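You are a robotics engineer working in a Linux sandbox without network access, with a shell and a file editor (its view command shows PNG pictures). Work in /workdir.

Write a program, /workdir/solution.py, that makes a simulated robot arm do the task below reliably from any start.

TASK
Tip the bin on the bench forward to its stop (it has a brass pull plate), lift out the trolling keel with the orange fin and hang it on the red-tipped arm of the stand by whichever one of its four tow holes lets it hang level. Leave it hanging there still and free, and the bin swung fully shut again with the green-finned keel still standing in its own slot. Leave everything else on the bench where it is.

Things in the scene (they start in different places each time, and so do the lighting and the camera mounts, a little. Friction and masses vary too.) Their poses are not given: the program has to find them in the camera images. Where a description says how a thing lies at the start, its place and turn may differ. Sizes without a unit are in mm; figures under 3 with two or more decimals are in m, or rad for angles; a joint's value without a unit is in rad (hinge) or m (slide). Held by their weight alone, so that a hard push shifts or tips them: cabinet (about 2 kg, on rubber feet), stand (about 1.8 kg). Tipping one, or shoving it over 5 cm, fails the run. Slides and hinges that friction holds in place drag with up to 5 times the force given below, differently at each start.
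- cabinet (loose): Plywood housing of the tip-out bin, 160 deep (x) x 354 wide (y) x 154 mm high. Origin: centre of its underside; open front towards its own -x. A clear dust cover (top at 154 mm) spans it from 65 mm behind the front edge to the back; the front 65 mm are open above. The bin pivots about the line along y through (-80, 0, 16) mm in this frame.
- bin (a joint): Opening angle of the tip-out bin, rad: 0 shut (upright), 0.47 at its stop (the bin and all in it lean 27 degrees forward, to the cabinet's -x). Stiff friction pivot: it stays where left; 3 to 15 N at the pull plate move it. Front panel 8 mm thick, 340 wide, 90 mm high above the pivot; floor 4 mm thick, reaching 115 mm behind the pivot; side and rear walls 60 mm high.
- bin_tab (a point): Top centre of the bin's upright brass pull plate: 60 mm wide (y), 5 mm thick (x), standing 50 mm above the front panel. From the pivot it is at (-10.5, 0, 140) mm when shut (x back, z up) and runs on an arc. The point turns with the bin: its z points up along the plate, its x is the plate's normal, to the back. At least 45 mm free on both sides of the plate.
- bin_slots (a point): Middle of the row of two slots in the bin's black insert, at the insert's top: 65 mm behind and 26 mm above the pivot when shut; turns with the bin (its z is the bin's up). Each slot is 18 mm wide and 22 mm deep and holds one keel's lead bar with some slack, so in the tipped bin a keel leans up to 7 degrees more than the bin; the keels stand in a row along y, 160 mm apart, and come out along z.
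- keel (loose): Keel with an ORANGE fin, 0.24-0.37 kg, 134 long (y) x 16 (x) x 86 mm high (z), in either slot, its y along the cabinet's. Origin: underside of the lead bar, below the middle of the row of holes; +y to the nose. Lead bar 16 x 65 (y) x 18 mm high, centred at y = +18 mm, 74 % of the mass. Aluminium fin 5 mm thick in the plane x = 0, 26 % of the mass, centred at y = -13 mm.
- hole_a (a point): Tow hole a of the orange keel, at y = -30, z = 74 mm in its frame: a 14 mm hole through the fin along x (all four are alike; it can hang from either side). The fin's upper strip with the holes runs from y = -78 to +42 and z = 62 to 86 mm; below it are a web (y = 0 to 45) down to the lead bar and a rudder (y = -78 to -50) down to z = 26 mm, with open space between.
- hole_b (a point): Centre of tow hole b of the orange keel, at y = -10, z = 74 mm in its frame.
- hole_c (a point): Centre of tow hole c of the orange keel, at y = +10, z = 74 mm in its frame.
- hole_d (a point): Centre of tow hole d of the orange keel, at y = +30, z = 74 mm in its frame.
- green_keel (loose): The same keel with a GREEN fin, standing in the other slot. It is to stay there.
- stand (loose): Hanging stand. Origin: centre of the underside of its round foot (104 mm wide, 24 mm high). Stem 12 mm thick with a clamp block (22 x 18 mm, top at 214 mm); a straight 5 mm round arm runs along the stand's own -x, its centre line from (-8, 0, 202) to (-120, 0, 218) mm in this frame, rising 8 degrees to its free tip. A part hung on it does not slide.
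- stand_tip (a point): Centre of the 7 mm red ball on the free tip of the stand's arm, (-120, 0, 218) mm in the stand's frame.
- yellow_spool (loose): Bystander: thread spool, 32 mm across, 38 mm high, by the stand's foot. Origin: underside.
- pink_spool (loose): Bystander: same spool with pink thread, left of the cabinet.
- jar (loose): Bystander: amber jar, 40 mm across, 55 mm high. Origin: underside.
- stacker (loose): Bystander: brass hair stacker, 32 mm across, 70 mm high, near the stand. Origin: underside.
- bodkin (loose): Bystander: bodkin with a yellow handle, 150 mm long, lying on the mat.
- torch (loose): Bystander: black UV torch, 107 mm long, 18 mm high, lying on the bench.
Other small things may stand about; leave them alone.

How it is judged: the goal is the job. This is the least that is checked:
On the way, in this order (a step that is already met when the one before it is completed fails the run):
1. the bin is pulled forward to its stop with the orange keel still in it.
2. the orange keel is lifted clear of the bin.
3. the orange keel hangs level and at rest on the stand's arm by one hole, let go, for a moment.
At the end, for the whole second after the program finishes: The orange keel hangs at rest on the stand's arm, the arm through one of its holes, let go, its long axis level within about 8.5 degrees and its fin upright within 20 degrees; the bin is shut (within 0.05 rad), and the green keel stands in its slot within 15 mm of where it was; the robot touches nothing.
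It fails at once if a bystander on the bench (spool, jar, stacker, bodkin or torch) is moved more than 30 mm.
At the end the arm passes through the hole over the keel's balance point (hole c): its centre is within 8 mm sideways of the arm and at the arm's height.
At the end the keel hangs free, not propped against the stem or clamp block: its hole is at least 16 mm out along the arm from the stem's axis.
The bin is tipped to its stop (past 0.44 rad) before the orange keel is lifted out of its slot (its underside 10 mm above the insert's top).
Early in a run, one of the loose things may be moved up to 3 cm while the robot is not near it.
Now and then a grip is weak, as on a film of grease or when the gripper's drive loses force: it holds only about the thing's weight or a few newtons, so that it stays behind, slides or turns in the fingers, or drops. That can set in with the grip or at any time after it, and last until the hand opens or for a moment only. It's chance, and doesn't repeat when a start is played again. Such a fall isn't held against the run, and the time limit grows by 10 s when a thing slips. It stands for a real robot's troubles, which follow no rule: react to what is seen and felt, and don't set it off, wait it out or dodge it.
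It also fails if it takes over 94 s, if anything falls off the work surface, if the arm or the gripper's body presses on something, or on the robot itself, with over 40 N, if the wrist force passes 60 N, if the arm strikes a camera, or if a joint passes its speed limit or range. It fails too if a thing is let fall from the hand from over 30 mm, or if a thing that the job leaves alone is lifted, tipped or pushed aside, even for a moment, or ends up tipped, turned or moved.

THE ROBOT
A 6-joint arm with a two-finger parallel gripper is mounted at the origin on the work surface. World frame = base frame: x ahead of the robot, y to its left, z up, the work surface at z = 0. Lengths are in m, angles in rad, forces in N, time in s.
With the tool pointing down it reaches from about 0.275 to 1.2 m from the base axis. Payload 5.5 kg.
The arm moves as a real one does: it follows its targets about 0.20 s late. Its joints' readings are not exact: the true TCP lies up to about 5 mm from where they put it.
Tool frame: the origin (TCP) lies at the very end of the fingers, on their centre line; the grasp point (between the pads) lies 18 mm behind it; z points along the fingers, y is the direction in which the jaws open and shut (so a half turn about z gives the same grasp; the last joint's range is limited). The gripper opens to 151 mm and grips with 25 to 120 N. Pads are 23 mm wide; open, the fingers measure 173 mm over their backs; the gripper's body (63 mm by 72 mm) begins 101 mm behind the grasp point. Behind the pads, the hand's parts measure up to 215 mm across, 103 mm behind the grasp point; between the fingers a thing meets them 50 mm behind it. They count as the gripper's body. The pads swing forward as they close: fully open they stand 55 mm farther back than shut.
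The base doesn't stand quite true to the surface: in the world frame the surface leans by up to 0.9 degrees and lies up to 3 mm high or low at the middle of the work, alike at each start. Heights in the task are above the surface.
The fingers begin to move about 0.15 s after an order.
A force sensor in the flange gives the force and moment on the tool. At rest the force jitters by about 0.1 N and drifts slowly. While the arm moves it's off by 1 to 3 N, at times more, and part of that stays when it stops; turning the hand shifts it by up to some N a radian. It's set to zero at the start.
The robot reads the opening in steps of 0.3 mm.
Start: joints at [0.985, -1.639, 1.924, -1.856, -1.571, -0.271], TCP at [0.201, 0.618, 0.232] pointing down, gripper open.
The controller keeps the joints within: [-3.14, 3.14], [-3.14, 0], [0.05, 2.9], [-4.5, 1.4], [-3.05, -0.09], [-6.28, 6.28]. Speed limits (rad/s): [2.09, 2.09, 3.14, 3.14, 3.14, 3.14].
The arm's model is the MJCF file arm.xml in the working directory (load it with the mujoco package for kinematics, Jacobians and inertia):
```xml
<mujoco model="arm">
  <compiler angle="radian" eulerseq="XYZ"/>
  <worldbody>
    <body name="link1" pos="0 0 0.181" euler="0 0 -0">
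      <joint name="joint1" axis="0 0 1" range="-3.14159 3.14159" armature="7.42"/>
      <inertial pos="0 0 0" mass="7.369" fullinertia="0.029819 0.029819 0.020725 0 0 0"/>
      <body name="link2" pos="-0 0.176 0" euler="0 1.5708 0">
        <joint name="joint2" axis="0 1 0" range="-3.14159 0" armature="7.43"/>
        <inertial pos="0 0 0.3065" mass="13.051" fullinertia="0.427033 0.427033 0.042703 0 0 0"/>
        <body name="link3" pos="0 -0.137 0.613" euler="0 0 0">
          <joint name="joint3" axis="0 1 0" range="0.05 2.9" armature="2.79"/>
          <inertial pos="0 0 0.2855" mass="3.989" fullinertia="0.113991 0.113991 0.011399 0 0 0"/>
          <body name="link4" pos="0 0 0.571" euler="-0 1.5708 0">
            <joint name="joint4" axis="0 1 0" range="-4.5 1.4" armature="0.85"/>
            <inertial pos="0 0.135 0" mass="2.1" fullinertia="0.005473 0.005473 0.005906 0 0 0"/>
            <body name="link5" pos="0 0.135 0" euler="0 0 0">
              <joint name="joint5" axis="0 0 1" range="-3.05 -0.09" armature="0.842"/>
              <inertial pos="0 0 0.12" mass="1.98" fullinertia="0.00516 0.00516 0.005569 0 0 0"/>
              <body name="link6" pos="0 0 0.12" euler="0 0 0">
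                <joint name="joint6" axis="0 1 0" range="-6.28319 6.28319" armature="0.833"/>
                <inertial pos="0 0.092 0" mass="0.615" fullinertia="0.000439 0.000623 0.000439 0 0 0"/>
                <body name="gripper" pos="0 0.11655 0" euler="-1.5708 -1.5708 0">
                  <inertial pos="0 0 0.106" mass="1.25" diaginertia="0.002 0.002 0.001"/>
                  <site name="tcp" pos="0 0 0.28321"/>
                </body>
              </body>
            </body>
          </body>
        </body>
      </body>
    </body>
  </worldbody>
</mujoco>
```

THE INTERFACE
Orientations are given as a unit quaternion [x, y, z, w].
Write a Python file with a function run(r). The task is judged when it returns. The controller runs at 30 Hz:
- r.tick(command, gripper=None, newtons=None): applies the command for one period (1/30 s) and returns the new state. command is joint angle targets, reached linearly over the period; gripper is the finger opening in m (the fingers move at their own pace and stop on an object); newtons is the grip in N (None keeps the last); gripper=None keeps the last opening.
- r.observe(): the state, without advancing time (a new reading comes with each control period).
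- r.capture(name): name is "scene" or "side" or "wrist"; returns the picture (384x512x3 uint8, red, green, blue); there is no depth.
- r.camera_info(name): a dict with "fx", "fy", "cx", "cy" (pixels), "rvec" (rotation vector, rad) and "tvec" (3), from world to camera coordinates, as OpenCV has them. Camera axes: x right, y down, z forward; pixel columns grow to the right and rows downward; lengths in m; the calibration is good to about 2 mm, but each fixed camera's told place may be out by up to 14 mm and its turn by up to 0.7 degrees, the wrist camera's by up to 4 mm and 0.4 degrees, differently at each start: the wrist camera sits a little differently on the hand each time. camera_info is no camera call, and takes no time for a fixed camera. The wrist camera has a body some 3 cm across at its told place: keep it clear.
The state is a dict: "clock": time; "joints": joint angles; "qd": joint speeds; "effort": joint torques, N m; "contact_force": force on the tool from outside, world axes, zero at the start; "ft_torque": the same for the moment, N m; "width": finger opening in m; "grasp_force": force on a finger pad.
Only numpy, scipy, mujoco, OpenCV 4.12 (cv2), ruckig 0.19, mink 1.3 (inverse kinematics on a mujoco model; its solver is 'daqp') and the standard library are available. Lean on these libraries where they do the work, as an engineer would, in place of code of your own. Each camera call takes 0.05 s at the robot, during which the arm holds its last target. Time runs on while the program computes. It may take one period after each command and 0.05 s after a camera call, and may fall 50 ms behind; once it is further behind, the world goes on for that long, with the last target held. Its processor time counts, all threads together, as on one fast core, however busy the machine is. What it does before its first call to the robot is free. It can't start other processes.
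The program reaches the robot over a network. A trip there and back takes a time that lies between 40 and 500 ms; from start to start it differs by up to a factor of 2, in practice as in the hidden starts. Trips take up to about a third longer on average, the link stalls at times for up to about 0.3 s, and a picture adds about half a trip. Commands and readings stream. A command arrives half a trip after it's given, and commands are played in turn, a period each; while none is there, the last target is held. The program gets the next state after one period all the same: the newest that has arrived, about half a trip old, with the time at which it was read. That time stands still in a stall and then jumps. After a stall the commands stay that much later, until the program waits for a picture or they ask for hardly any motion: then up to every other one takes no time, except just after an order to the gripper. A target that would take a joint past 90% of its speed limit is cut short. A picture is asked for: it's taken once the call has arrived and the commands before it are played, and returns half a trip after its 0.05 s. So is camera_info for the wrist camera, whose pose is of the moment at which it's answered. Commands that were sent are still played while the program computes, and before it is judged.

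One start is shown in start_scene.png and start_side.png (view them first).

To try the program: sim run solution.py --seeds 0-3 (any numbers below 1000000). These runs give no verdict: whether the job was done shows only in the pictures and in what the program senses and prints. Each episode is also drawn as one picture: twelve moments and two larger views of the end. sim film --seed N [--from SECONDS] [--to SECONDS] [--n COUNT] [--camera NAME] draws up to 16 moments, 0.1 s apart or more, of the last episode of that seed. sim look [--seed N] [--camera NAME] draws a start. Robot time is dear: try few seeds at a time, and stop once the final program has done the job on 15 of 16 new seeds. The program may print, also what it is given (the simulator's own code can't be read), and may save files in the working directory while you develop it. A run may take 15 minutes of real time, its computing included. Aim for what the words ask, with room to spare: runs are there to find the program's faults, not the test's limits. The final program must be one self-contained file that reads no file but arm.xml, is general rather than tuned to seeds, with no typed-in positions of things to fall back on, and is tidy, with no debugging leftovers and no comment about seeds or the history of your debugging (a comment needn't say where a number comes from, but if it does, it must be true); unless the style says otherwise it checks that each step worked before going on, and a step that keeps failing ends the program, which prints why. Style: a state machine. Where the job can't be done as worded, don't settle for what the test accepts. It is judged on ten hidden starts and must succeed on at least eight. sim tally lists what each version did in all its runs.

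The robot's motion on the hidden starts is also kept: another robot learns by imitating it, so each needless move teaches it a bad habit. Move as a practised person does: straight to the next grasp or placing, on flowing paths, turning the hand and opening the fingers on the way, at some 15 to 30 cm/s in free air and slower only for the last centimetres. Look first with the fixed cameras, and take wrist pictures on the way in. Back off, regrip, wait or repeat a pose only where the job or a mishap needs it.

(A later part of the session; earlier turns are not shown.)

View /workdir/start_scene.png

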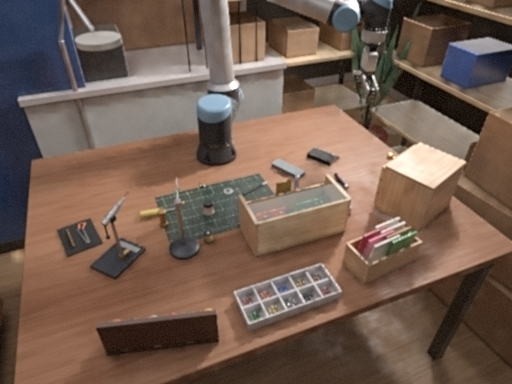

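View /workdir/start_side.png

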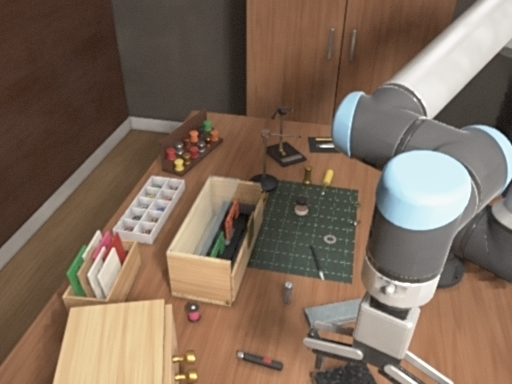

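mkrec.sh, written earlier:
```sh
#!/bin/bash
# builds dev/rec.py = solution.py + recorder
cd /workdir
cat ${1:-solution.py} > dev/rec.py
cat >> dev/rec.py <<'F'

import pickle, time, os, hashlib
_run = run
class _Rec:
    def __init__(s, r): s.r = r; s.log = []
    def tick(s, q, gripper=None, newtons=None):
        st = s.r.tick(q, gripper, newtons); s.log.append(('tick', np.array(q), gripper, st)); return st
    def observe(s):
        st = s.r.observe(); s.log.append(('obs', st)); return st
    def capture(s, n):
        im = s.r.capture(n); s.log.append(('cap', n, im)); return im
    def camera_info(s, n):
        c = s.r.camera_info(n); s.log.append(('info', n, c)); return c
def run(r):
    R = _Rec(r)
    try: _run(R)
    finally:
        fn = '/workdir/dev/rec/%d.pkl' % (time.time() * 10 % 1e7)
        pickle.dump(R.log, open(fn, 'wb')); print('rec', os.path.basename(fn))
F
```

```bash
cd /workdir; cat -n solution.py | sed -n 1,520p
```

```bash
cd /workdir; cat -n solution.py | sed -n '520,$p'; cat dev/mkrec.sh dev/ed.py dev/rp.py
```

```text
     1	"""Tip the bin, hang the orange keel on the stand by its balance hole, and shut the bin."""
     2	import collections
     3	import functools
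     4	import itertools
     5	
     6	import cv2
     7	import mink
     8	import mujoco
     9	import numpy as np
    10	from scipy import ndimage, signal
    11	from scipy.optimize import least_squares
    12	from scipy.spatial.transform import Rotation
    13	
    14	cv2.setNumThreads(1)
    15	MM = 1e-3
    16	RATE = 30
    17	UP = np.array([0, 0, 1])
    18	
    19	
    20	# ---------------------------------------------------------------- geometry
    21	
    22	def frame(pose):
    23	    """4x4 matrix of (x, y, z, yaw, lean, roll); trailing zeros may be left out."""
    24	    pose = np.r_[pose, np.zeros(6 - len(pose))]
    25	    T = np.eye(4)
    26	    T[:3, :3] = Rotation.from_euler("ZYX", pose[3:] * [1, -1, 1]).as_matrix()
    27	    T[:3, 3] = pose[:3]
    28	    return T
    29	
    30	
    31	def pose_of(T):
    32	    return np.r_[T[:3, 3], Rotation.from_matrix(T[:3, :3]).as_euler("ZYX") * [1, -1, 1]]
    33	
    34	
    35	def offset(x=0, y=0, z=0, lean=0, roll=0):
    36	    """A frame shifted by millimetres and turned by radians."""
    37	    return frame([x * MM, y * MM, z * MM, 0, lean, roll])
    38	
    39	
    40	def apply(T, points):
    41	    return np.asarray(points) @ T[:3, :3].T + T[:3, 3]
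    42	
    43	
    44	def span(centre, reach, step):
    45	    n = round(reach / step)
    46	    return centre + step * np.arange(-n, n + 1)
    47	
    48	
    49	def grid(*axes):
    50	    return np.stack(np.meshgrid(*axes, indexing="ij"), -1)
    51	
    52	
    53	def peak(scores, *axes):
    54	    return [axis[i] for axis, i in zip(axes, np.unravel_index(scores.argmax(), scores.shape))]
    55	
    56	
    57	class Shape:
    58	    """Edges (polylines, sampled at a spacing) and the solid boxes that can hide them, in mm."""
    59	
    60	    def __init__(self, lines, boxes=(), spacing=10):
    61	        points, tangents = [], []
    62	        for line in lines:
    63	            for a, b in itertools.pairwise(np.array(line, float)):
    64	                n = max(1, round(np.linalg.norm((b - a) / spacing)))
    65	                points += [a + (b - a) * (i + 0.5) / n for i in range(n)]
    66	                tangents += [(b - a) / np.linalg.norm(b - a)] * n
    67	        self.points, self.tangents = np.array(points) * MM, np.array(tangents)
    68	        self.boxes = np.array(boxes, float).reshape(-1, 3, 2) * MM
    69	
    70	    def hides(self, T, eye, points):
    71	        inverse = np.linalg.inv(T)
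    72	        eye, points = apply(inverse, eye), apply(inverse, points)
    73	        slabs = self.boxes + [0.2 * MM, -0.2 * MM] - eye[:, None]
    74	        t = np.sort(slabs / (points - eye + 1e-12)[:, None, :, None])
    75	        enter, leave = t[..., 0].max(-1), t[..., 1].min(-1)
    76	        return ((enter < leave) & (enter < 1) & (leave > 0)).any(-1)
    77	
    78	
    79	def rectangle(x0, x1, y0, y1, z):
    80	    return [(x0, y0, z), (x1, y0, z), (x1, y1, z), (x0, y1, z), (x0, y0, z)]
    81	
    82	
    83	SLOT_X, SLOT_YS, SLOT_FLOOR = 65, (-70.5, 89.5), 4
    84	CABINET_OUTLINE = Shape(
    85	    [rectangle(-80, 80, -177, 177, 152)[:4], rectangle(-80, 80, -177, 177, 0), [(-88, -170, 106), (-88, 170, 106)]]
    86	    + [[(x, y, 0), (x, y, 152)] for x in (-80, 80) for y in (-177, 177)],
    87	    [(-80, 80, -177, 177, 0, 152)], 40)
    88	CABINET = Shape(
    89	    [[(x, y, 151) for x, y in ((74, -165), (-80, -165), (-80, -177), (80.5, -177), (80.5, 177), (-80, 177),
    90	                               (-80, 165), (74, 165), (74, -165))],
    91	     [(-15, -165, 154), (-15, 165, 154)]]
    92	    + [[(-80, y, 30), (-80, y, 151)] for y in (-165, 165)],
    93	    [(-80, 80, 165, 177, 0, 151), (-80, 80, -177, -165, 0, 151), (74, 80, -177, 177, 0, 151)], (8, 20, 8))
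    94	TRAY = Shape(
    95	    [rectangle(-8.3, 0.3, -170, 170, 90), rectangle(35, 95, -158, 158, 26),
    96	     rectangle(5, 111, -158.5, 158.5, 60)[:4], rectangle(5, 115.5, -162, 162, 60)[:4]],
    97	    [(-8, 0, -170, 170, 0, 90), (111, 115, -162, 162, 0, 60)], (12, 20, 20))
    98	PLATE = Shape([rectangle(-13, -8, -30, 30, 140)] + [[(-13, y, 90), (-13, y, 140)] for y in (-30, 30)],
    99	              [(-13, -8, -30, 30, 70, 140)], (1.5, 6, 8))
   100	FIN_PROFILE = [(0, 18), (0, 62), (-50, 62), (-50, 26), (-78, 26), (-78, 86), (42, 86), (42, 62), (45, 62), (45, 18)]
   101	FIN_BOXES = [(-2.5, 2.5, -78, 42, 62, 86), (-2.5, 2.5, 0, 45, 18, 62), (-2.5, 2.5, -78, -50, 26, 62),
   102	             (-8, 8, -14.5, 50.5, 0, 18)]
   103	FIN = Shape([[(x, y, z) for y, z in FIN_PROFILE] for x in (-2.5, 2.5)]
   104	            + [[(-2.5, y, 86), (2.5, y, 86)] for y in (-78, 42)], FIN_BOXES, (1.2, 6, 6))
   105	FINS = Shape([rectangle(63, 68, y - 78, y + 42, 90) for y in SLOT_YS]
   106	             + [[(62.5, y + end, 32), (62.5, y + end, 64)] for y in SLOT_YS for end in (-78, -50, 0, 45)],
   107	             spacing=(2.5, 12, 12))
   108	FOOT = Shape([[(52 * np.cos(a), 52 * np.sin(a), 5) for a in np.linspace(0, 2 * np.pi, 17)]], spacing=30)
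   109	STEM = Shape([[(0, 0, 30), (0, 0, 200)]], spacing=15)
   110	ROD_AXIS = Shape([[(-12, 0, 202.6), (-120, 0, 218)]], spacing=8)
   111	ROD_AND_BLOCK = Shape([[(-14, y, 202.9), (-114, y, 217.1)] for y in (-2.5, 2.5)]
   112	                      + [rectangle(-11, 11, -9, 9, 214)], spacing=6)
   113	
   114	PIVOT = offset(-80, 0, 16)
   115	BIN_STOP = 0.47
   116	HOLE = np.array([0, 10, 74]) * MM
   117	TIP = np.array([-120, 0, 218]) * MM
   118	ROD_SLOPE = 16 / 112
   119	BALL_RADIUS = 3.5 * MM
   120	GRASP = offset(0, -22, 58)
   121	TOOL = np.array([[0, 1, 0, 0], [1, 0, 0, 0], [0, 0, -1, 0], [0, 0, 0, 1.0]])
   122	
   123	
   124	def bin_frame(cabinet, angle):
   125	    return cabinet @ PIVOT @ offset(lean=angle)
   126	
   127	
   128	def cabinet_parts(pose, angle=0.0):
   129	    cabinet = frame(pose)
   130	    tipped = bin_frame(cabinet, angle)
   131	    return [(CABINET, cabinet), (TRAY, tipped), (PLATE, tipped), (FINS, tipped)]
   132	
   133	
   134	# ---------------------------------------------------------------- vision
   135	
   136	class View:
   137	    """A picture, its camera, and the pixels of it that the hand leaves free."""
   138	
   139	    def __init__(self, image, K, camera):
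   140	        self.image = image.astype(np.float32)
   141	        self.K, self.camera, self.eye = K, camera, camera[:3, 3]
   142	        self.P = K @ np.linalg.inv(camera)[:3]
   143	        self.free = np.ones(image.shape[:2], np.float32)
   144	
   145	    def project(self, points):
   146	        c = points @ self.P[:, :3].T + self.P[:, 3]
   147	        return c[..., :2] / c[..., 2:]
   148	
   149	    def ray(self, uv):
   150	        d = self.camera[:3, :3] @ np.linalg.solve(self.K, np.r_[uv, 1])
   151	        return d / np.linalg.norm(d)
   152	
   153	    def at_height(self, uv, z):
   154	        d = self.ray(uv)
   155	        return self.eye + d * (z - self.eye[2]) / d[2]
   156	
   157	    def blank(self, corners):
   158	        cv2.fillConvexPoly(self.free, cv2.convexHull(np.int32(self.project(corners).round())), 0)
   159	
   160	    def sample(self, uv, image=None):
   161	        uv = uv.astype(np.float32)
   162	        return cv2.remap(self.image if image is None else image, uv[..., 0], uv[..., 1], cv2.INTER_LINEAR)
   163	
   164	    def shows(self, uv):
   165	        return self.sample(uv[None], self.free)[0] > 0.99
   166	
   167	    @functools.cached_property
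   168	    def edges(self):
   169	        """Edge direction at each pixel, as a doubled-angle vector whose length saturates with contrast."""
   170	        gx, gy = (cv2.Sobel(self.image, -1, *d, scale=1 / 8) for d in ((1, 0), (0, 1)))
   171	        xx, yy, xy = (cv2.transform(a * b, np.ones((1, 3))) for a, b in ((gx, gx), (gy, gy), (gx, gy)))
   172	        return np.dstack([yy - xx, -2 * xy]) * (self.free / (xx + yy + 400))[..., None]
   173	
   174	    def edge_field(self, blur):
   175	        return cv2.GaussianBlur(self.edges, None, blur)
   176	
   177	    def edge_score(self, field, parts, shifts=np.zeros((1, 3))):
   178	        """How well the visible edges of the parts lie along picture edges, for each shift of the parts."""
   179	        points, tangents = placed(parts)
   180	        seen = unhidden(parts, points, self.eye)
   181	        A = self.P[:, :3]
   182	        c = np.float32(A @ points[seen].T + self.P[:, 3:])[:, None] + np.float32(A @ shifts.T)[..., None]
   183	        d = np.float32(A @ tangents[seen].T)
   184	        u, v = c[0] / c[2], c[1] / c[2]
   185	        du, dv = d[0] - u * d[2], d[1] - v * d[2]
   186	        f = cv2.remap(field, u, v, cv2.INTER_LINEAR)
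   187	        return ((f[..., 0] * (du * du - dv * dv) + 2 * f[..., 1] * du * dv) / (du * du + dv * dv)).mean(1)
   188	
   189	
   190	def placed(parts):
   191	    return (np.vstack([apply(T, shape.points) for shape, T in parts]),
   192	            np.vstack([shape.tangents @ T[:3, :3].T for shape, T in parts]))
   193	
   194	
   195	def unhidden(parts, points, eye):
   196	    return ~np.any([shape.hides(T, eye, points) for shape, T in parts], 0)
   197	
   198	
   199	def scan(view, model, xs, ys, yaws, blur):
   200	    """Edge scores of a model standing on the bench, over a grid of places and turns."""
   201	    field = view.edge_field(blur)
   202	    middle = np.array([xs.mean(), ys.mean(), 0])
   203	    shifts = grid(xs, ys, [0]).reshape(-1, 3) - middle
   204	    return np.dstack([view.edge_score(field, model(np.r_[middle, yaw]), shifts).reshape(len(xs), -1)
   205	                      for yaw in yaws])
   206	
   207	
   208	def nearest_edges(view, uv, normals, reach):
   209	    """Signed distance along each normal to the likeliest picture edge, and whether there is one."""
   210	    steps = span(0, reach + 1, 0.25)
   211	    line = uv[:, None] + steps[:, None] * normals[:, None]
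   212	    along = (normals[:, ::-1] * [1, -1])[:, None]
   213	    profile = np.mean([view.sample(line + k * along) for k in (-1, 0, 1)], 0)
   214	    slope = 4 * np.linalg.norm(ndimage.gaussian_filter1d(profile, 2.5, axis=1, order=1, mode="nearest"), axis=2)
   215	    inner, at = slope[:, 1:-1], steps[1:-1]
   216	    crest = (inner >= slope[:, :-2]) & (inner > slope[:, 2:]) & (abs(at) <= reach)
   217	    merit = crest * np.minimum(inner, 40) * np.exp(-0.5 * (at / reach) ** 2)
   218	    rows, best = np.arange(len(uv)), merit.argmax(1)
   219	    a, b, c = (slope[rows, best + k] for k in range(3))
   220	    return at[best] + 0.125 * (a - c) / np.minimum(a - 2 * b + c, -1e-6), merit[rows, best] > 6
   221	
   222	
   223	def outline(view, parts):
   224	    """Pixels and normals of the model's edge samples, and which of them aren't hidden by the model."""
   225	    points, tangents = placed(parts)
   226	    uv = view.project(points)
   227	    normals = (view.project(points + MM * tangents) - uv)[:, ::-1] * [1, -1]
   228	    return uv, normals / np.linalg.norm(normals, axis=1, keepdims=True), unhidden(parts, points, view.eye)
   229	
   230	
   231	def anneal(view, model, start, spread):
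   232	    """Random search for the best edge score, so that a fit doesn't settle on a neighbouring edge.
   233	
   234	    Returns the parameters' offsets from `start` in units of `spread`.
   235	    """
   236	    uv, normals, seen = outline(view, model(start))
   237	    motion = np.float32([view.project(placed(model(start + step))[0])[seen] - uv[seen] for step in np.diag(spread)])
   238	    nu, nv = np.float32(normals[seen].T)
   239	    rng = np.random.default_rng(0)
   240	    best = np.zeros((1, len(spread)), np.float32)
   241	    for scatter, blur in ((1.0, 1.6), (0.5, 1.3), (0.3, 1.0), (0.2, 0.7), (0.1, 0.7), (0.05, 0.7)):
   242	        x = np.r_[best, rng.choice(best, 1000) + scatter * rng.standard_normal((1000, len(spread)), np.float32)]
   243	        field = view.sample(np.float32(uv[seen]) + np.tensordot(x, motion, 1), view.edge_field(blur))
   244	        score = field[..., 0] @ (nv * nv - nu * nu) - field[..., 1] @ (2 * nu * nv)
   245	        best = x[np.argsort(0.25 * (x * x).sum(1) - score)[:40]]
   246	    return best[0]
   247	
   248	
   249	def fit(view, model, start, spread):
   250	    """Refine the parameters of a model on the picture's edges.
   251	
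   252	    `spread` is how far each parameter is expected to lie from `start`. Returns the parameters
   253	    and the share of the visible model edges that the picture confirms.
   254	    """
   255	    prior, spread = np.array(start, float), np.array(spread)
   256	    x = anneal(view, model, prior, spread)
   257	    for reach in (1.5, 1.5):
   258	        uv, normals, seen = outline(view, model(prior + x * spread))
   259	        seen = np.flatnonzero(seen & view.shows(uv + reach * normals) & view.shows(uv - reach * normals))
   260	        if len(seen) < 8:
   261	            return prior, 0.0
   262	        distance, found = nearest_edges(view, uv[seen], normals[seen], reach)
   263	        used = seen[found]
   264	        edges = uv[used] + distance[found, None] * normals[used]
   265	
   266	        def misses(x):
   267	            return ((view.project(placed(model(prior + x * spread))[0][used]) - edges) * normals[used]).sum(1)
   268	
   269	        def cost(x):
   270	            e = misses(x) / 0.5
   271	            return np.r_[np.sign(e) * np.sqrt(np.log1p(e * e)), x]
   272	
   273	        x = least_squares(cost, x, ftol=1e-3, max_nfev=8).x
   274	    return prior + x * spread, (abs(misses(x)) < 0.8).sum() / len(seen)
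   275	
   276	
   277	def redness(colour):
   278	    r, g, b = np.moveaxis(colour, -1, 0)
   279	    return (r - 2 * g + b) / (r + g + b + 60)
   280	
   281	
   282	CABINET_SPREAD = [0.003, 0.004, 0.004, 0.015, 0.003, 0.007]
   283	BENCH_X, BENCH_Y = (0.65, 0.33), (0.0, 0.6)
   284	
   285	
   286	def survey_cabinet(views):
   287	    axes = span(*BENCH_X, 0.015), span(*BENCH_Y, 0.015), span(0, 0.6, 0.075)
   288	    scores = [scan(v, lambda p: [(CABINET_OUTLINE, frame(p))], *axes, 2.0) for v in views]
   289	    total = sum(ndimage.maximum_filter(s, (3, 3, 1)) + s / 2 for s in scores)
   290	    x, y, yaw = peak(total, *axes)
   291	    return np.array([x, y, 0, yaw, 0, 0]), total.max()
   292	
   293	
   294	def stand_post(pose):
   295	    return [(FOOT, frame(pose)), (STEM, frame(pose))]
   296	
   297	
   298	def survey_stand(views):
   299	    """The foot is found as a grey disc on wood in the first view, the arm as a pale line in all."""
   300	    scene, cell = views[0], 6 * MM
   301	    xs, ys = span(*BENCH_X, cell), span(*BENCH_Y, cell)
   302	    plan = scene.sample(scene.project(grid(xs, ys, [8 * MM])[:, :, 0]))
   303	    warmth = (plan[..., 0] - plan[..., 2]) / (plan[..., 0] + 30)
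   304	    score = scan(scene, stand_post, xs, ys, [0], 1.2)[..., 0]
   305	    for a in np.arange(12) * np.pi / 6:
   306	        outside, inside = (ndimage.shift(warmth, np.array([np.cos(a), np.sin(a)]) * radius / cell, order=1,
   307	                                         mode="nearest") for radius in (64 * MM, 40 * MM))
   308	        score += np.clip((outside - inside) / 0.12, -1, 1) / 12
   309	    x, y = peak(score, xs, ys)
   310	
   311	    yaws, evidence = span(0, 0.6, 0.03), 0
   312	    for view, reach in zip(views, (0.012, 0.04)):
   313	        xs, ys = span(x, reach, 0.004), span(y, reach, 0.004)
   314	        post = scan(view, stand_post, xs, ys, [0], 1.0).ravel()
   315	        blue, places = view.image[..., 2].copy(), grid(xs, ys, [0]).reshape(-1, 1, 3)
   316	        lines = []
   317	        for yaw in yaws:
   318	            uv = view.project(apply(frame([0, 0, 0, yaw]), ROD_AXIS.points) + places)
   319	            across = (uv[0, -1] - uv[0, 0])[::-1] * [1, -1]
   320	            across *= 2.5 / np.linalg.norm(across)
   321	            ridge = view.sample(uv, blue) - np.maximum(view.sample(uv + across, blue), view.sample(uv - across, blue))
   322	            lines.append((np.tanh(ridge / 30).mean(1) + post).max())
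   323	        evidence += np.array(lines)
   324	    return np.array([x, y, 0, yaws[evidence.argmax()], 0, 0]), score.max()
   325	
   326	
   327	def find_cabinet(view, guess):
   328	    """Pose of the cabinet with its bin shut, from a guess that may be some centimetres out."""
   329	    axes = span(guess[0], 0.056, 0.0035), span(guess[1], 0.056, 0.0035), span(guess[3], 0.175, 0.025)
   330	    x, y, yaw = peak(scan(view, cabinet_parts, *axes, 1.3), *axes)
   331	    return fit(view, cabinet_parts, [x, y, 0, yaw, 0, 0], CABINET_SPREAD)
   332	
   333	
   334	def find_bin(view, cabinet):
   335	    """Cabinet pose and bin angle, the cabinet being about where it was."""
   336	    field, cabinet = view.edge_field(1.2), np.r_[cabinet[:4], 0, 0]
   337	    shifts = grid(span(0, 0.026, 0.002), span(0, 0.016, 0.004), [0]).reshape(-1, 3) @ frame(cabinet)[:3, :3].T
   338	    angles = np.arange(0, BIN_STOP + 0.02, 0.02)
   339	    scores = np.array([view.edge_score(field, cabinet_parts(cabinet, a), shifts) for a in angles])
   340	    angle, shift = peak(scores, angles, shifts)
   341	    p, support = fit(view, lambda p: cabinet_parts(p[:6], p[6]), np.r_[cabinet[:3] + shift, cabinet[3:], angle],
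   342	                     [*CABINET_SPREAD, 0.02])
   343	    return p[:6], p[6], support
   344	
   345	
   346	def slot_colours(view, tipped):
   347	    """For the slots at -y and +y: how much redder than green the fin in it is."""
   348	    colours = []
   349	    for y in SLOT_YS:
   350	        points = apply(tipped, grid(span(SLOT_X - 4, 10, 2), span(y, 45, 5), [70, 85]).reshape(-1, 3) * MM)
   351	        uv = view.project(points)
   352	        r, g, _ = view.sample(uv[None])[0].T
   353	        excess = (r - g) / (r + g + 40) * view.shows(uv)
   354	        colours.append(np.percentile(excess, 95) + np.percentile(excess, 5))
   355	    return np.array(colours)
   356	
   357	
   358	def find_keel(view, tipped, slot_y):
   359	    """The keel in its slot, as (x, y, z, yaw, lean, roll) in the bin's frame."""
   360	    field = view.edge_field(1.2)
   361	    ys, leans = span(slot_y * MM, 0.02, 0.002), np.arange(-0.04, 0.17, 0.02)
   362	    shifts = ys[:, None] * tipped[:3, 1]
   363	    scores = np.array([view.edge_score(field, [(FIN, tipped @ offset(SLOT_X, 0, SLOT_FLOOR, lean))], shifts)
   364	                       for lean in leans])
   365	    lean, y = peak(scores, leans, ys)
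   366	    return fit(view, lambda p: [(FIN, tipped @ frame(p))], [SLOT_X * MM, y, SLOT_FLOOR * MM, 0, lean, 0],
   367	               [0.0015, 0.003, 0.0015, 0.01, 0.02, 0.005])
   368	
   369	
   370	def measure_held(view, hand):
   371	    """Pose in the hand of the keel, which the camera sees edge-on, and how well the picture bears it out.
   372	
   373	    The tail of the fin gives one ray. The steps at the fin's nose and the two ends of the lead bar
   374	    then give the place along that ray and the roll.
   375	    """
   376	    local = View(view.image, view.K, np.linalg.inv(hand) @ view.camera)
   377	    rows = np.arange(0, len(view.image) - 1, 0.25)
   378	
   379	    def profile(xs, z):
   380	        columns = []
   381	        for x in xs:
   382	            u, v = local.project(np.array([(x, 60, z), (x, -50, z)]) * MM).T
   383	            columns.append(np.c_[np.polyval(np.polyfit(v, u, 1), rows), rows])
   384	        return local.sample(np.array(columns)).mean(0)
   385	
   386	    def slope(values, blur=2.5):
   387	        return 4 * ndimage.gaussian_filter1d(values, blur, axis=0, order=1)
   388	
   389	    def crest(values, row, reach):
   390	        i = np.where(abs(rows - row) < reach, values, -np.inf).argmax()
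   391	        return rows[i], values[i]
   392	
   393	    colours = profile([-1, 0, 1], 15)
   394	    middle = np.linalg.norm(slope(colours), axis=1)
   395	    flanks = np.linalg.norm(slope(profile([-6, -5, 5, 6], -40)), axis=1)
   396	    orange = colours @ [1, -1.5, 0.5]
   397	    top, end = local.project(apply(np.linalg.inv(GRASP), np.array([(0, 22, 86), (0, -78, 86)]) * MM))
   398	    level = np.median(orange[abs(rows - top[1]) < 8])
   399	    grey = rows[(rows < top[1]) & (orange < 0.3 * level)]
   400	    tail, fall = crest(-slope(orange, 4), end[1] - 4, 16)
   401	    if level < 30 or fall < 2.5 or not len(grey):
   402	        return None, 0.0
   403	    nose, tail = grey[-1], crest(middle, tail, 2)[0]
   404	
   405	    marks = np.array([(45, 18), (45, 62), (42, 62), (42, 86), (58.8, 9), (-13.8, 18), (-78, 86)]) * MM
   406	    ys, rolls = span(-GRASP[1, 3], 0.014, 0.0002), span(0, 0.3, 0.005)
   407	    cos, sin = np.cos(rolls)[:, None], np.sin(rolls)[:, None]
   408	    y = ys[:, None, None] + marks[:, 0] * cos - marks[:, 1] * sin
   409	    z = marks[:, 0] * sin + marks[:, 1] * cos
   410	    ray = local.ray([end[0], tail])
   411	    zs = local.eye[2] + (y[..., -1] - local.eye[1]) * ray[2] / ray[1] - z[:, -1]
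   412	    at = local.project(np.stack([0 * y, y, z + zs[..., None]], -1))[..., 1]
   413	    steps = np.minimum.accumulate(at[..., 3::-1], -1)[..., ::-1]
   414	    apart = np.clip(np.diff(steps, append=np.inf) / 2.5, 0, 1)
   415	    score = ((apart * np.tanh(np.interp(steps, rows, middle) / 30)).sum(-1)
   416	             + 1.5 * np.tanh(np.interp(at[..., 4], rows, middle) / 30)
   417	             + 1.5 * np.tanh(np.interp(at[..., 5], rows, flanks) / 20)
   418	             - 0.2 * (steps[..., 0] - nose) ** 2)
   419	    i, j = np.unravel_index(score.argmax(), score.shape)
   420	    print("     held", np.array([ys[i] / MM, zs[i, j] / MM, rolls[j], score[i, j], nose - at[i, j, 0], level, fall]).round(3))
   421	    return frame([0, ys[i], zs[i, j], 0, 0, rolls[j]]), score[i, j]
   422	
   423	
   424	def find_hung_keel(view, expected):
   425	    """Roll of the keel that hangs about where expected, and the fit's support, from a fixed camera."""
   426	    shifts = grid([0], span(0, 0.03, 0.003), span(0, 0.03, 0.003)).reshape(-1, 3)
   427	    face = grid([0], span(-18, 55, 5), span(56, 30, 5)).reshape(-1, 3) * MM
   428	    solid = ((face[:, None] > FIN.boxes[:3, :, 0]) & (face[:, None] < FIN.boxes[:3, :, 1])).all(-1).any(-1)
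   429	    red = redness(view.sample(view.project(apply(expected, face + shifts[:, None]))))
   430	    contrast = red[:, solid].mean(1) - red[:, ~solid].mean(1) / 2
   431	    p, support = fit(view, lambda p: [(FIN, expected @ frame(p))], [*shifts[contrast.argmax()], 0, 0, 0],
   432	                     [0.001, 0.004, 0.004, 0.1, 0.03, 0.06])
   433	    return p[5], support
   434	
   435	
   436	def centre_ball(view, uv, radius):
   437	    """Centre of a circle of this radius (pixels) on the ball's outline, away from the rod at its right."""
   438	    angles = np.radians(np.linspace(65, 295, 20))
   439	    normals = np.c_[np.cos(angles), np.sin(angles)]
   440	    for reach in (2.0, 1.5, 1.5):
   441	        distance, found = nearest_edges(view, uv + radius * normals, normals, reach)
   442	        A = np.c_[normals, np.ones(len(normals))][found]
   443	        uv = uv + least_squares(lambda x: np.r_[A @ x - distance[found], x * [0.1, 0.1, 1]], np.zeros(3),
   444	                                loss="soft_l1", f_scale=0.3).x[:2]
   445	    return uv
   446	
   447	
   448	def stand_at(tip, yaw):
   449	    return frame(np.r_[tip, yaw]) @ frame(-TIP)
   450	
   451	
   452	def find_tip(view, tip, yaw, reach):
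   453	    """Pixel of the red ball within `reach` of where it is expected, the arm's yaw, and their score."""
   454	    depth = (tip - view.eye) @ view.camera[:3, 2]
   455	    radius = view.K[0, 0] * BALL_RADIUS / depth
   456	    red = redness(view.image)
   457	    blob = (cv2.GaussianBlur(red, None, 0.6 * radius) - cv2.GaussianBlur(red, None, 1.6 * radius)) * view.free
   458	    spots = np.argwhere((blob == cv2.dilate(blob, np.ones((9, 9)))) & (blob > 0.03))[:, ::-1]
   459	    spots = [s for s in spots if np.linalg.norm(view.at_height(s, tip[2]) - tip) < reach]
   460	    field = view.edge_field(1.0)
   461	    best = (0.0, None, yaw)
   462	    for spot in sorted(spots, key=lambda s: -blob[s[1], s[0]])[:3]:
   463	        uv = centre_ball(view, spot.astype(float), radius)
   464	        point, yaws = view.at_height(uv, tip[2]), span(yaw, 0.54, 0.012)
   465	        scores = np.array([view.edge_score(field, [(ROD_AND_BLOCK, stand_at(point, a))])[0] for a in yaws])
   466	        merit = scores.max() + 2 * min(blob[spot[1], spot[0]], 0.12)
   467	        if merit > best[0]:
   468	            best = merit, uv, yaws[scores.argmax()]
   469	    return best
   470	
   471	
   472	def triangulate(earlier, latest):
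   473	    """The point on the latest (view, pixel) ray that the earlier one sees, and by how far the rays miss."""
   474	    (a, uv_a), (b, uv_b) = earlier, latest
   475	    rays = np.c_[b.ray(uv_b), -a.ray(uv_a)]
   476	    lengths = np.linalg.lstsq(rays, a.eye - b.eye)[0]
   477	    return b.eye + lengths[0] * rays[:, 0], np.linalg.norm(rays @ lengths - (a.eye - b.eye))
   478	
   479	
   480	def orange_at(view, T, points):
   481	    """How orange the picture is at points (mm) of a frame."""
   482	    colour = view.sample(view.project(apply(T, np.reshape(points, (1, -1, 3)) * MM)))[0]
   483	    return redness(colour)
   484	
   485	
   486	# ---------------------------------------------------------------- robot
   487	
   488	TRAVEL, NEAR, CAREFUL = 0.27, 0.12, 0.04
   489	TURN_RATE = 0.8
   490	SMOOTHING = signal.windows.hann(15)[1:-1] / 7
   491	STILL = 0.009
   492	JOINT_SPEEDS = 0.75 * np.array([2.09, 2.09, 3.14, 3.14, 3.14, 3.14])
   493	GRIP_NEWTONS = 80
   494	
   495	
   496	def intrinsics(info):
   497	    return np.array([[info["fx"], 0, info["cx"]], [0, info["fy"], info["cy"]], [0, 0, 1]])
   498	
   499	
   500	def camera_frame(info):
   501	    T = np.eye(4)
   502	    T[:3, :3], T[:3, 3] = Rotation.from_rotvec(info["rvec"]).as_matrix(), info["tvec"]
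   503	    return np.linalg.inv(T)
   504	
   505	
   506	class Robot:
   507	    def __init__(self, r):
   508	        model = mujoco.MjModel.from_xml_path("arm.xml")
   509	        self.solver, self.reader = mink.Configuration(model), mink.Configuration(model)
   510	        self.reach = mink.FrameTask("tcp", "site", position_cost=1.0, orientation_cost=0.5)
   511	        self.r = r
   512	        self.state = r.observe()
   513	        self.solver.update(self.state["joints"])
   514	        self.target = self.hand()
   515	        self.forces = collections.deque([self.state["contact_force"]], maxlen=3)
   516	        self.K = self.mount = None
   517	
   518	    def hand(self):
   519	        self.reader.update(self.state["joints"])
   520	        return self.reader.get_transform_frame_to_world("tcp", "site").as_matrix() @ TOOL
```

```text
   520	        return self.reader.get_transform_frame_to_world("tcp", "site").as_matrix() @ TOOL
   521	
   522	    def step(self, hand):
   523	        before = self.solver.q
   524	        self.reach.set_target(mink.SE3.from_matrix(hand @ TOOL))
   525	        for _ in range(2):
   526	            self.solver.integrate_inplace(mink.solve_ik(self.solver, [self.reach], 1.0, "daqp", 1e-6), 1.0)
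   527	        self.target = hand
   528	        periods = int(np.ceil(max(abs(self.solver.q - before) * RATE / JOINT_SPEEDS) + 1e-9))
   529	        for q in np.linspace(before, self.solver.q, periods + 1)[1:]:
   530	            self.tick(q)
   531	
   532	    def tick(self, q, width=None, newtons=None):
   533	        self.state = self.r.tick(q, width, newtons)
   534	        self.forces.append(self.state["contact_force"])
   535	
   536	    def force(self):
   537	        return np.mean(self.forces, 0)
   538	
   539	    def hold(self, ticks):
   540	        for _ in range(ticks):
   541	            self.tick(self.solver.q)
   542	
   543	    def fingers(self, width, newtons=None):
   544	        self.tick(self.solver.q, width * MM, newtons)
   545	
   546	    def pinch(self):
   547	        """Close the fingers; True if they grip something."""
   548	        self.fingers(0, GRIP_NEWTONS)
   549	        for _ in range(2 * RATE):
   550	            self.hold(1)
   551	            if self.state["grasp_force"] > GRIP_NEWTONS / 2:
   552	                break
   553	        self.hold(2)
   554	        return not self.empty()
   555	
   556	    def empty(self):
   557	        return self.state["width"] < 0.8 * MM
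   558	
   559	    def let_go(self, width):
   560	        """Open the fingers, allowing them the time to come clear before the arm next moves."""
   561	        self.fingers(width)
   562	        self.hold(4)
   563	
   564	    def bumped(self, direction, newtons):
   565	        """A stop condition: the force along a direction has grown by this much from what it is now."""
   566	        start = self.force()
   567	        return lambda: (self.force() - start) @ direction > newtons
   568	
   569	    def move(self, *legs, stop=None):
   570	        """Flow through (hand frame, speed) legs, rounding the corners. False if `stop` ended it early."""
   571	        poses = np.array([pose_of(self.target)] + [pose_of(T) for T, _ in legs])
   572	        change = np.diff(poses, axis=0)
   573	        times = np.maximum(np.linalg.norm(change[:, :3], axis=1) / [speed for _, speed in legs],
   574	                           np.linalg.norm(change[:, 3:], axis=1) / TURN_RATE)
   575	        knots = np.r_[0, np.cumsum(times)] * RATE
   576	        ticks = np.arange(2 - len(SMOOTHING), knots[-1] + len(SMOOTHING))
   577	        for pose in np.transpose([np.convolve(np.interp(ticks, knots, axis), SMOOTHING, "valid") for axis in poses.T]):
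   578	            self.step(frame(pose))
   579	            if stop and stop():
   580	                return False
   581	        return True
   582	
   583	    def fixed_view(self, name):
   584	        info = self.r.camera_info(name)
   585	        return View(self.r.capture(name), intrinsics(info), camera_frame(info))
   586	
   587	    def calibrate(self):
   588	        """Place the wrist camera on the hand, correcting it sideways by the mirror axis of the open fingers."""
   589	        info = self.r.camera_info("wrist")
   590	        self.K, self.mount = intrinsics(info), np.linalg.inv(self.hand()) @ camera_frame(info)
   591	        view = View(self.r.capture("wrist"), self.K, self.mount)
   592	        pads = np.array([0, 0, 58 * MM])
   593	        u, v = view.project(pads)
   594	        grey = cv2.GaussianBlur(np.log(view.image.mean(2) + 20), None, 0.8)
   595	        slopes = np.tanh(cv2.Sobel(grey, -1, 1, 0, scale=2.0))[round(v) - 22:round(v) + 22]
   596	        doubled = np.arange(round(2 * u) - 24, round(2 * u) + 25)
   597	        symmetry = -sum(np.convolve(row, row) for row in slopes)[doubled]
   598	        self.mount[0, 3] -= view.at_height([doubled[symmetry.argmax()] / 2, v], pads[2])[0]
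   599	
   600	    def wrist_view(self, settle=9):
   601	        """A wrist picture taken once the arm has caught up with its targets."""
   602	        for ticks in (settle, 3, 3):
   603	            self.hold(ticks)
   604	            image = self.r.capture("wrist")
   605	            self.state = self.r.observe()
   606	            if abs(self.state["qd"][:3]).max() < STILL:
   607	                break
   608	        hand, gap = self.hand(), self.state["width"] / MM / 2
   609	        view = View(image, self.K, hand @ self.mount)
   610	        pad = grid((gap, gap + 14), (-13, 14), (-2, 40))
   611	        link = np.r_[grid((gap + 9, gap + 34), (-15, 22), (62, 66)), grid((7, 33), (-15, 20), (130, 155))]
   612	        body = grid((-34, 34), (0, 18), (135, 165))
   613	        for part in (pad, link, body):
   614	            for side in (-1, 1):
   615	                view.blank(apply(hand, part.reshape(-1, 3) * [side, 1, 1] * MM))
   616	        return view
   617	
   618	
   619	# ---------------------------------------------------------------- the job
   620	
   621	OPENING, RELEASE_OPENING = 26, 36
   622	ROD_DEPTH = 30
   623	TRIES = 3
   624	
   625	
   626	class Setback(Exception):
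   627	    """A step didn't work: why, and the state from which to try again."""
   628	
   629	    def __init__(self, why, resume):
   630	        super().__init__(why)
   631	        self.resume = resume
   632	
   633	
   634	class Job:
   635	    """The state machine. Each state is a method that returns the next state or raises a Setback."""
   636	
   637	    def __init__(self, robot):
   638	        self.bot = robot
   639	        self.cabinet = self.angle = self.slot = self.keel = self.held = None
   640	        self.tip = self.rod_yaw = self.sighting = None
   641	        self.lead_in = []
   642	        self.setbacks = collections.Counter()
   643	
   644	    def run(self):
   645	        state = self.survey
   646	        while state:
   647	            try:
   648	                print("%.1f" % self.bot.state["clock"], state.__name__)
   649	                state = state()
   650	            except Setback as setback:
   651	                self.setbacks[state.__name__] += 1
   652	                print(f"{state.__name__}: {setback}")
   653	                if setback.resume is None or self.setbacks[state.__name__] >= TRIES:
   654	                    print(f"giving up: {setback}")
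   655	                    return
   656	                state = setback.resume
   657	        print("done: the keel hangs level and the bin is shut")
   658	
   659	    def go(self, *legs, stop=None):
   660	        """Move, starting with the way out that the last state left, so that the two flow together."""
   661	        legs, self.lead_in = self.lead_in + list(legs), []
   662	        return self.bot.move(*legs, stop=stop)
   663	
   664	    def bin(self, angle=None):
   665	        return bin_frame(frame(self.cabinet), self.angle if angle is None else angle)
   666	
   667	    def overlook(self):
   668	        return frame(self.cabinet) @ offset(-125, -10, 245)
   669	
   670	    def on_rod(self, along, aside=0, up=0, yaw=None):
   671	        """Hand frame that has the keel level, its hole `along` mm down the rod's line from the ball."""
   672	        hole = apply(frame([*self.tip, self.rod_yaw]), np.array([along, aside, up - along * ROD_SLOPE]) * MM)
   673	        return frame([*hole, self.rod_yaw if yaw is None else yaw]) @ frame(-HOLE) @ np.linalg.inv(self.held)
   674	
   675	    def survey(self):
   676	        views = [self.bot.fixed_view(name) for name in ("scene", "side")]
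   677	        self.bot.calibrate()
   678	        self.cabinet, cabinet_score = survey_cabinet(views)
   679	        stand, stand_score = survey_stand(views)
   680	        print("    ", self.cabinet, cabinet_score, stand, stand_score, self.bot.mount[:3, 3])
   681	        if cabinet_score < 0.3 or stand_score < 0.6:
   682	            raise Setback("the fixed cameras don't show both the cabinet and the stand", self.survey)
   683	        self.tip, self.rod_yaw = apply(frame(stand), TIP), stand[3]
   684	        self.bot.fingers(OPENING, GRIP_NEWTONS)
   685	        return self.locate_cabinet
   686	
   687	    def locate_cabinet(self):
   688	        self.go((self.overlook(), TRAVEL))
   689	        view = self.bot.wrist_view()
   690	        self.cabinet, support = find_cabinet(view, self.cabinet)
   691	        self.angle = 0.0
   692	        colours = slot_colours(view, self.bin())
   693	        print("    ", self.cabinet, support, colours)
   694	        if support < 0.4 or abs(colours[1] - colours[0]) < 0.05:
   695	            raise Setback("no clear view of the cabinet and its keels", self.locate_cabinet)
   696	        self.slot = SLOT_YS[colours.argmax()]
   697	        return self.tip_bin
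   698	
   699	    def tip_bin(self):
   700	        """Draw the plate's top edge along its arc with the inside of the far finger.
   701	
   702	        The finger leans over the plate and slides down it as it pulls. That presses the cabinet
   703	        on to the bench in proportion to the pull, so that a stiff pivot doesn't drag it along.
   704	        """
   705	        def hook(angle, depth):
   706	            ahead = np.interp(angle, [0, BIN_STOP], [0.17, 0])
   707	            return self.bin(angle) @ offset(-8, 0, 140, ahead) @ offset(-OPENING / 2, 0, -depth)
   708	
   709	        start, end = self.angle, BIN_STOP + 0.035
   710	        angles = np.linspace(min(start + 0.05, end - 0.05), end - 0.04, 9)
   711	        entry = hook(start - 0.06, -22)
   712	        struck = self.bot.bumped(UP, 42)
   713	        self.go((entry, TRAVEL), (hook(start - 0.05, 4), NEAR), (hook(angles[0], 19), 0.05),
   714	                *[(hook(a, depth), 0.08) for a, depth in zip(angles[1:], np.linspace(20, 25, 8))],
   715	                (hook(end, 25), 0.03), stop=struck)
   716	        self.bot.hold(4)
   717	        self.lead_in = [(self.bot.target @ offset(8, 0, 2), CAREFUL), (self.bot.target @ offset(9, 0, 38), NEAR)]
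   718	        return self.locate_keel
   719	
   720	    def locate_keel(self):
   721	        self.go((self.bin(BIN_STOP) @ offset(25, self.slot - 62, 165), TRAVEL))
   722	        view = self.bot.wrist_view()
   723	        cabinet, angle, support = find_bin(view, self.cabinet)
   724	        print("    ", cabinet, angle, support)
   725	        if support < 0.4:
   726	            raise Setback("no clear view of the bin", self.locate_keel)
   727	        self.cabinet, self.angle = cabinet, angle
   728	        if angle < BIN_STOP - (0.035 if self.setbacks["locate_keel"] else 0.025):
   729	            raise Setback(f"the bin stands at {angle:.2f} rad, short of its stop", self.tip_bin)
   730	        keel, support = find_keel(view, self.bin(), self.slot)
   731	        colour = np.median(orange_at(view, self.bin() @ frame(keel), grid([0], span(-18, 50, 5), [86])))
   732	        print("    ", keel, support, colour)
   733	        if support < 0.5 or colour < 0:
   734	            raise Setback("the orange keel isn't standing in its slot", self.locate_keel)
   735	        self.keel = self.bin() @ frame(keel * [1, 1, 1, 0, 0.5, 0])
   736	        return self.grasp_keel
   737	
   738	    def grasp_keel(self):
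   739	        grasp = self.keel @ GRASP @ offset(z=-3)
   740	        arrived = self.go((grasp @ offset(z=48), TRAVEL), (grasp, NEAR), stop=self.bot.bumped(grasp[:3, 2], 10))
   741	        if not (arrived and self.bot.pinch()):
   742	            self.bot.let_go(OPENING)
   743	            self.lead_in = [(grasp @ offset(z=48), NEAR)]
   744	            raise Setback("the fingers missed the fin", self.locate_keel)
   745	        self.held = np.linalg.inv(GRASP)
   746	        y = (np.linalg.inv(frame(self.cabinet)) @ grasp)[1, 3] / MM
   747	        self.lead_in = [(grasp @ offset(z=25), 0.08), (grasp @ offset(z=85), 0.2),
   748	                        (frame(self.cabinet) @ offset(-110, y - 10, 245, 0.15), TRAVEL)]
   749	        return self.sight_stand
   750	
   751	    def carry(self, *legs):
   752	        if not self.go(*legs, stop=self.bot.empty):
   753	            raise Setback("the keel slid out of the fingers", self.find_lost_keel)
   754	
   755	    def look_with_keel(self, reach):
   756	        """One wrist picture for both the keel's seat in the hand and the stand's red ball."""
   757	        view = self.bot.wrist_view(settle=12)
   758	        if self.bot.empty():
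   759	            raise Setback("the keel slid out of the fingers", self.find_lost_keel)
   760	        held, score = measure_held(view, self.bot.hand())
   761	        if held is None or score < 1 or abs(pose_of(held)[5]) > 0.1:
   762	            raise Setback("the keel has turned in the fingers", self.find_lost_keel)
   763	        self.held = held
   764	        score, uv, yaw = find_tip(view, self.tip, self.rod_yaw, reach)
   765	        print("    ", score, uv, yaw, self.bot.state["grasp_force"])
   766	        if score < 0.3:
   767	            raise Setback("the stand's red tip isn't in view", self.sight_stand)
   768	        self.rod_yaw = yaw
   769	        return view, uv
   770	
   771	    def sight_stand(self):
   772	        self.carry((self.on_rod(-100, -20, 5), TRAVEL))
   773	        view, uv = self.sighting = self.look_with_keel(0.09)
   774	        self.tip = view.at_height(uv, TIP[2])
   775	        return self.aim
   776	
   777	    def aim(self):
   778	        """Come up to the ball without turning the hand, so that the two sightings give its height."""
   779	        hand = self.bot.target.copy()
   780	        hand[:3, 3] += apply(frame([*self.tip, self.rod_yaw]), [-22 * MM, 0, 3 * MM]) - apply(hand @ self.held, HOLE)
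   781	        self.carry((hand, 0.15))
   782	        tip, miss = triangulate(self.sighting, self.look_with_keel(0.04))
   783	        print("    ", tip, miss)
   784	        if miss > 3 * MM or abs(tip[2] - TIP[2]) > 12 * MM:
   785	            raise Setback("the two sightings of the red tip disagree", self.sight_stand)
   786	        self.tip = tip
   787	        return self.thread
   788	
   789	    def thread(self):
   790	        sag = self.bot.target @ np.linalg.inv(self.bot.hand())
   791	        legs = [(self.on_rod(-10), CAREFUL), (self.on_rod(7), 0.022), (self.on_rod(ROD_DEPTH - 4), 0.05),
   792	                (self.on_rod(ROD_DEPTH, up=-3.5), CAREFUL)]
   793	        blocked = self.bot.bumped(-frame([0, 0, 0, self.rod_yaw])[:3, 0], 2.0)
   794	        seat = legs[-1][0][:3, 3]
   795	
   796	        def hindered():
   797	            return self.bot.empty() or (blocked() and np.linalg.norm(self.bot.target[:3, 3] - seat) > 7 * MM)
   798	
   799	        through = self.go(*[(sag @ T, speed) for T, speed in legs], stop=hindered)
   800	        if through:
   801	            view = self.bot.wrist_view()
   802	            score, uv, _ = find_tip(view, self.tip, self.rod_yaw, 0.02)
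   803	            fin = orange_at(view, self.bot.hand() @ self.held, grid([0], span(10, 8, 1), [86]))
   804	            fin = fin.min() / np.median(fin)
   805	            print("    ", score, uv is not None and view.at_height(uv, self.tip[2]) - self.tip, fin, self.bot.force())
   806	            through = uv is not None and np.linalg.norm(view.at_height(uv, self.tip[2]) - self.tip) < 6 * MM and fin > 0.5
   807	        if not through:
   808	            self.lead_in = [(self.on_rod(-15), CAREFUL)]
   809	            raise Setback("the ball didn't pass through the hole", self.sight_stand)
   810	        return self.release
   811	
   812	    def release(self):
   813	        self.bot.let_go(RELEASE_OPENING)
   814	        view = self.bot.wrist_view(settle=8)
   815	        fin = orange_at(view, self.bot.hand() @ self.held, grid(span(0, 6, 1), span(10, 20, 4), [86]))
   816	        fin = np.median(fin.reshape(13, -1).max(0))
   817	        print("    ", fin)
   818	        self.lead_in = [(self.bot.target @ offset(z=48), NEAR)]
   819	        if fin < 0.08:
   820	            raise Setback("the keel didn't stay on the rod", self.find_lost_keel)
   821	        return self.shut_bin
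   822	
   823	    def shut_bin(self):
   824	        """Push the plate's top edge back along its arc with the inside of the near finger."""
   825	        def push(angle):
   826	            return self.bin(angle) @ offset(-13, 0, 140, -angle) @ offset(RELEASE_OPENING / 2, 0, -16)
   827	
   828	        start = push(self.angle + 0.07)
   829	        side = np.clip((np.linalg.inv(start) @ self.bot.target)[1, 3] / MM, -40, 40)
   830	        self.go((start @ offset(0, side, 85), TRAVEL), (start @ offset(z=35), TRAVEL), (start, NEAR),
   831	                *[(push(a), 0.08) for a in np.linspace(self.angle + 0.07, 0.04, 9)[1:]], (push(-0.008), 0.03))
   832	        self.bot.hold(4)
   833	        self.lead_in = [(push(0.04), CAREFUL), (push(0.06) @ offset(z=32), NEAR)]
   834	        return self.check
   835	
   836	    def check(self):
   837	        self.go((self.overlook() @ offset(z=-30), TRAVEL))
   838	        view = self.bot.wrist_view()
   839	        cabinet, angle, support = find_bin(view, self.cabinet)
   840	        print("    ", cabinet, angle, support)
   841	        if support < 0.4:
   842	            raise Setback("no clear view of the bin", self.check)
   843	        self.cabinet, self.angle = cabinet, angle
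   844	        if angle > 0.03:
   845	            raise Setback(f"the bin is still {angle:.2f} rad open", self.shut_bin)
   846	        self.bot.fixed_view("scene")
   847	        return None
   848	
   849	    def find_lost_keel(self):
   850	        self.bot.wrist_view(), self.bot.fixed_view("scene"), self.bot.fixed_view("side")
   851	        self.bot.hold(30)
   852	        self.bot.wrist_view(), self.bot.fixed_view("scene"), self.bot.fixed_view("side")
   853	        raise Setback("lost", None)
   854	
   855	
   856	def run(r):
   857	    np.set_printoptions(precision=4, suppress=True, linewidth=200)
   858	    Job(Robot(r)).run()
#!/bin/bash
# builds dev/rec.py = solution.py + recorder
cd /workdir
cat ${1:-solution.py} > dev/rec.py
cat >> dev/rec.py <<'F'

import pickle, time, os, hashlib
_run = run
class _Rec:
    def __init__(s, r): s.r = r; s.log = []
    def tick(s, q, gripper=None, newtons=None):
        st = s.r.tick(q, gripper, newtons); s.log.append(('tick', np.array(q), gripper, st)); return st
    def observe(s):
        st = s.r.observe(); s.log.append(('obs', st)); return st
    def capture(s, n):
        im = s.r.capture(n); s.log.append(('cap', n, im)); return im
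    def camera_info(s, n):
        c = s.r.camera_info(n); s.log.append(('info', n, c)); return c
def run(r):
    R = _Rec(r)
    try: _run(R)
    finally:
        fn = '/workdir/dev/rec/%d.pkl' % (time.time() * 1000 % 1e9)
        pickle.dump(R.log, open(fn, 'wb')); print('rec', os.path.basename(fn))
F
s=open('/workdir/solution.py').read()
def rep(a,b):
    global s
    assert a in s,a
    s=s.replace(a,b)
def between(a,b,new):
    global s
    i=s.index(a);j=s.index(b,i) if b else len(s);s=s[:i]+new+s[j:]
def save(): open('/workdir/solution.py','w').write(s)
import sys;sys.path.insert(0,'/workdir')
import os;os.chdir('/workdir')
from u import *
from solution import *
np.set_printoptions(precision=4,suppress=True,linewidth=200)
def load(n=None):
    fn=sorted(glob.glob('dev/rec/*.pkl'),key=os.path.getmtime)[n] if isinstance(n,int) else f'dev/rec/{n}.pkl'
    log=pickle.load(open(fn,'rb'))
    info={e[1]:e[2] for e in log if e[0]=='info'}
    class R:
        st=log[0][1];im=None
        def observe(s): return s.st
        def tick(s,*a): return s.st
        def capture(s,n): return s.im
        def camera_info(s,n): return info[n]
    r=R();b=Robot(r);W=[];F=[];first=True
    for i,e in enumerate(log):
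        if e[0]=='cap':
            r.im=e[2]
            if e[1]!='wrist': F.append(b.fixed_view(e[1]))
            elif first: b.calibrate();first=False
            else:
                r.st=next(x[-1] for x in log[i:] if x[0] in('obs','tick'));v=b.wrist_view();v.hand=b.hand();v.st=r.st;W.append(v)
    return log,W,F,b
def draw(v,parts,s=2):
    im=cv2.resize(v.image[...,::-1].astype(np.uint8),None,fx=s,fy=s,interpolation=cv2.INTER_CUBIC)
    if parts:
      p,t=placed(parts);uv=v.project(p);seen=unhidden(parts,p,v.eye)&v.shows(uv)
      for u in uv[seen]: cv2.circle(im,tuple(np.int32(((u+.5)*s-.5)*16)),16,(255,0,0),-1,cv2.LINE_AA,4)
    return im
def trace(log,b,t0=0,t1=999,step=3):
    k=0
    for e in log:
        if e[0]=='tick':
            s=e[3];k+=1
            if t0<=s['clock']<=t1 and k%step==0:
                b.state=s;p=pose_of(b.hand());b.state={'joints':e[1]};c=pose_of(b.hand())
                print('%.2f'%s['clock'],np.round(c[:3]*1000,1),np.round(p[:3]*1000,1),np.round(s['contact_force'],1),np.round(s['ft_torque'],2),'%.1f %.1f'%(s['width']*1000,s['grasp_force']))
        elif e[0]=='cap' and t0<=s['clock']<=t1 if k else False: print('cap',e[1])
```

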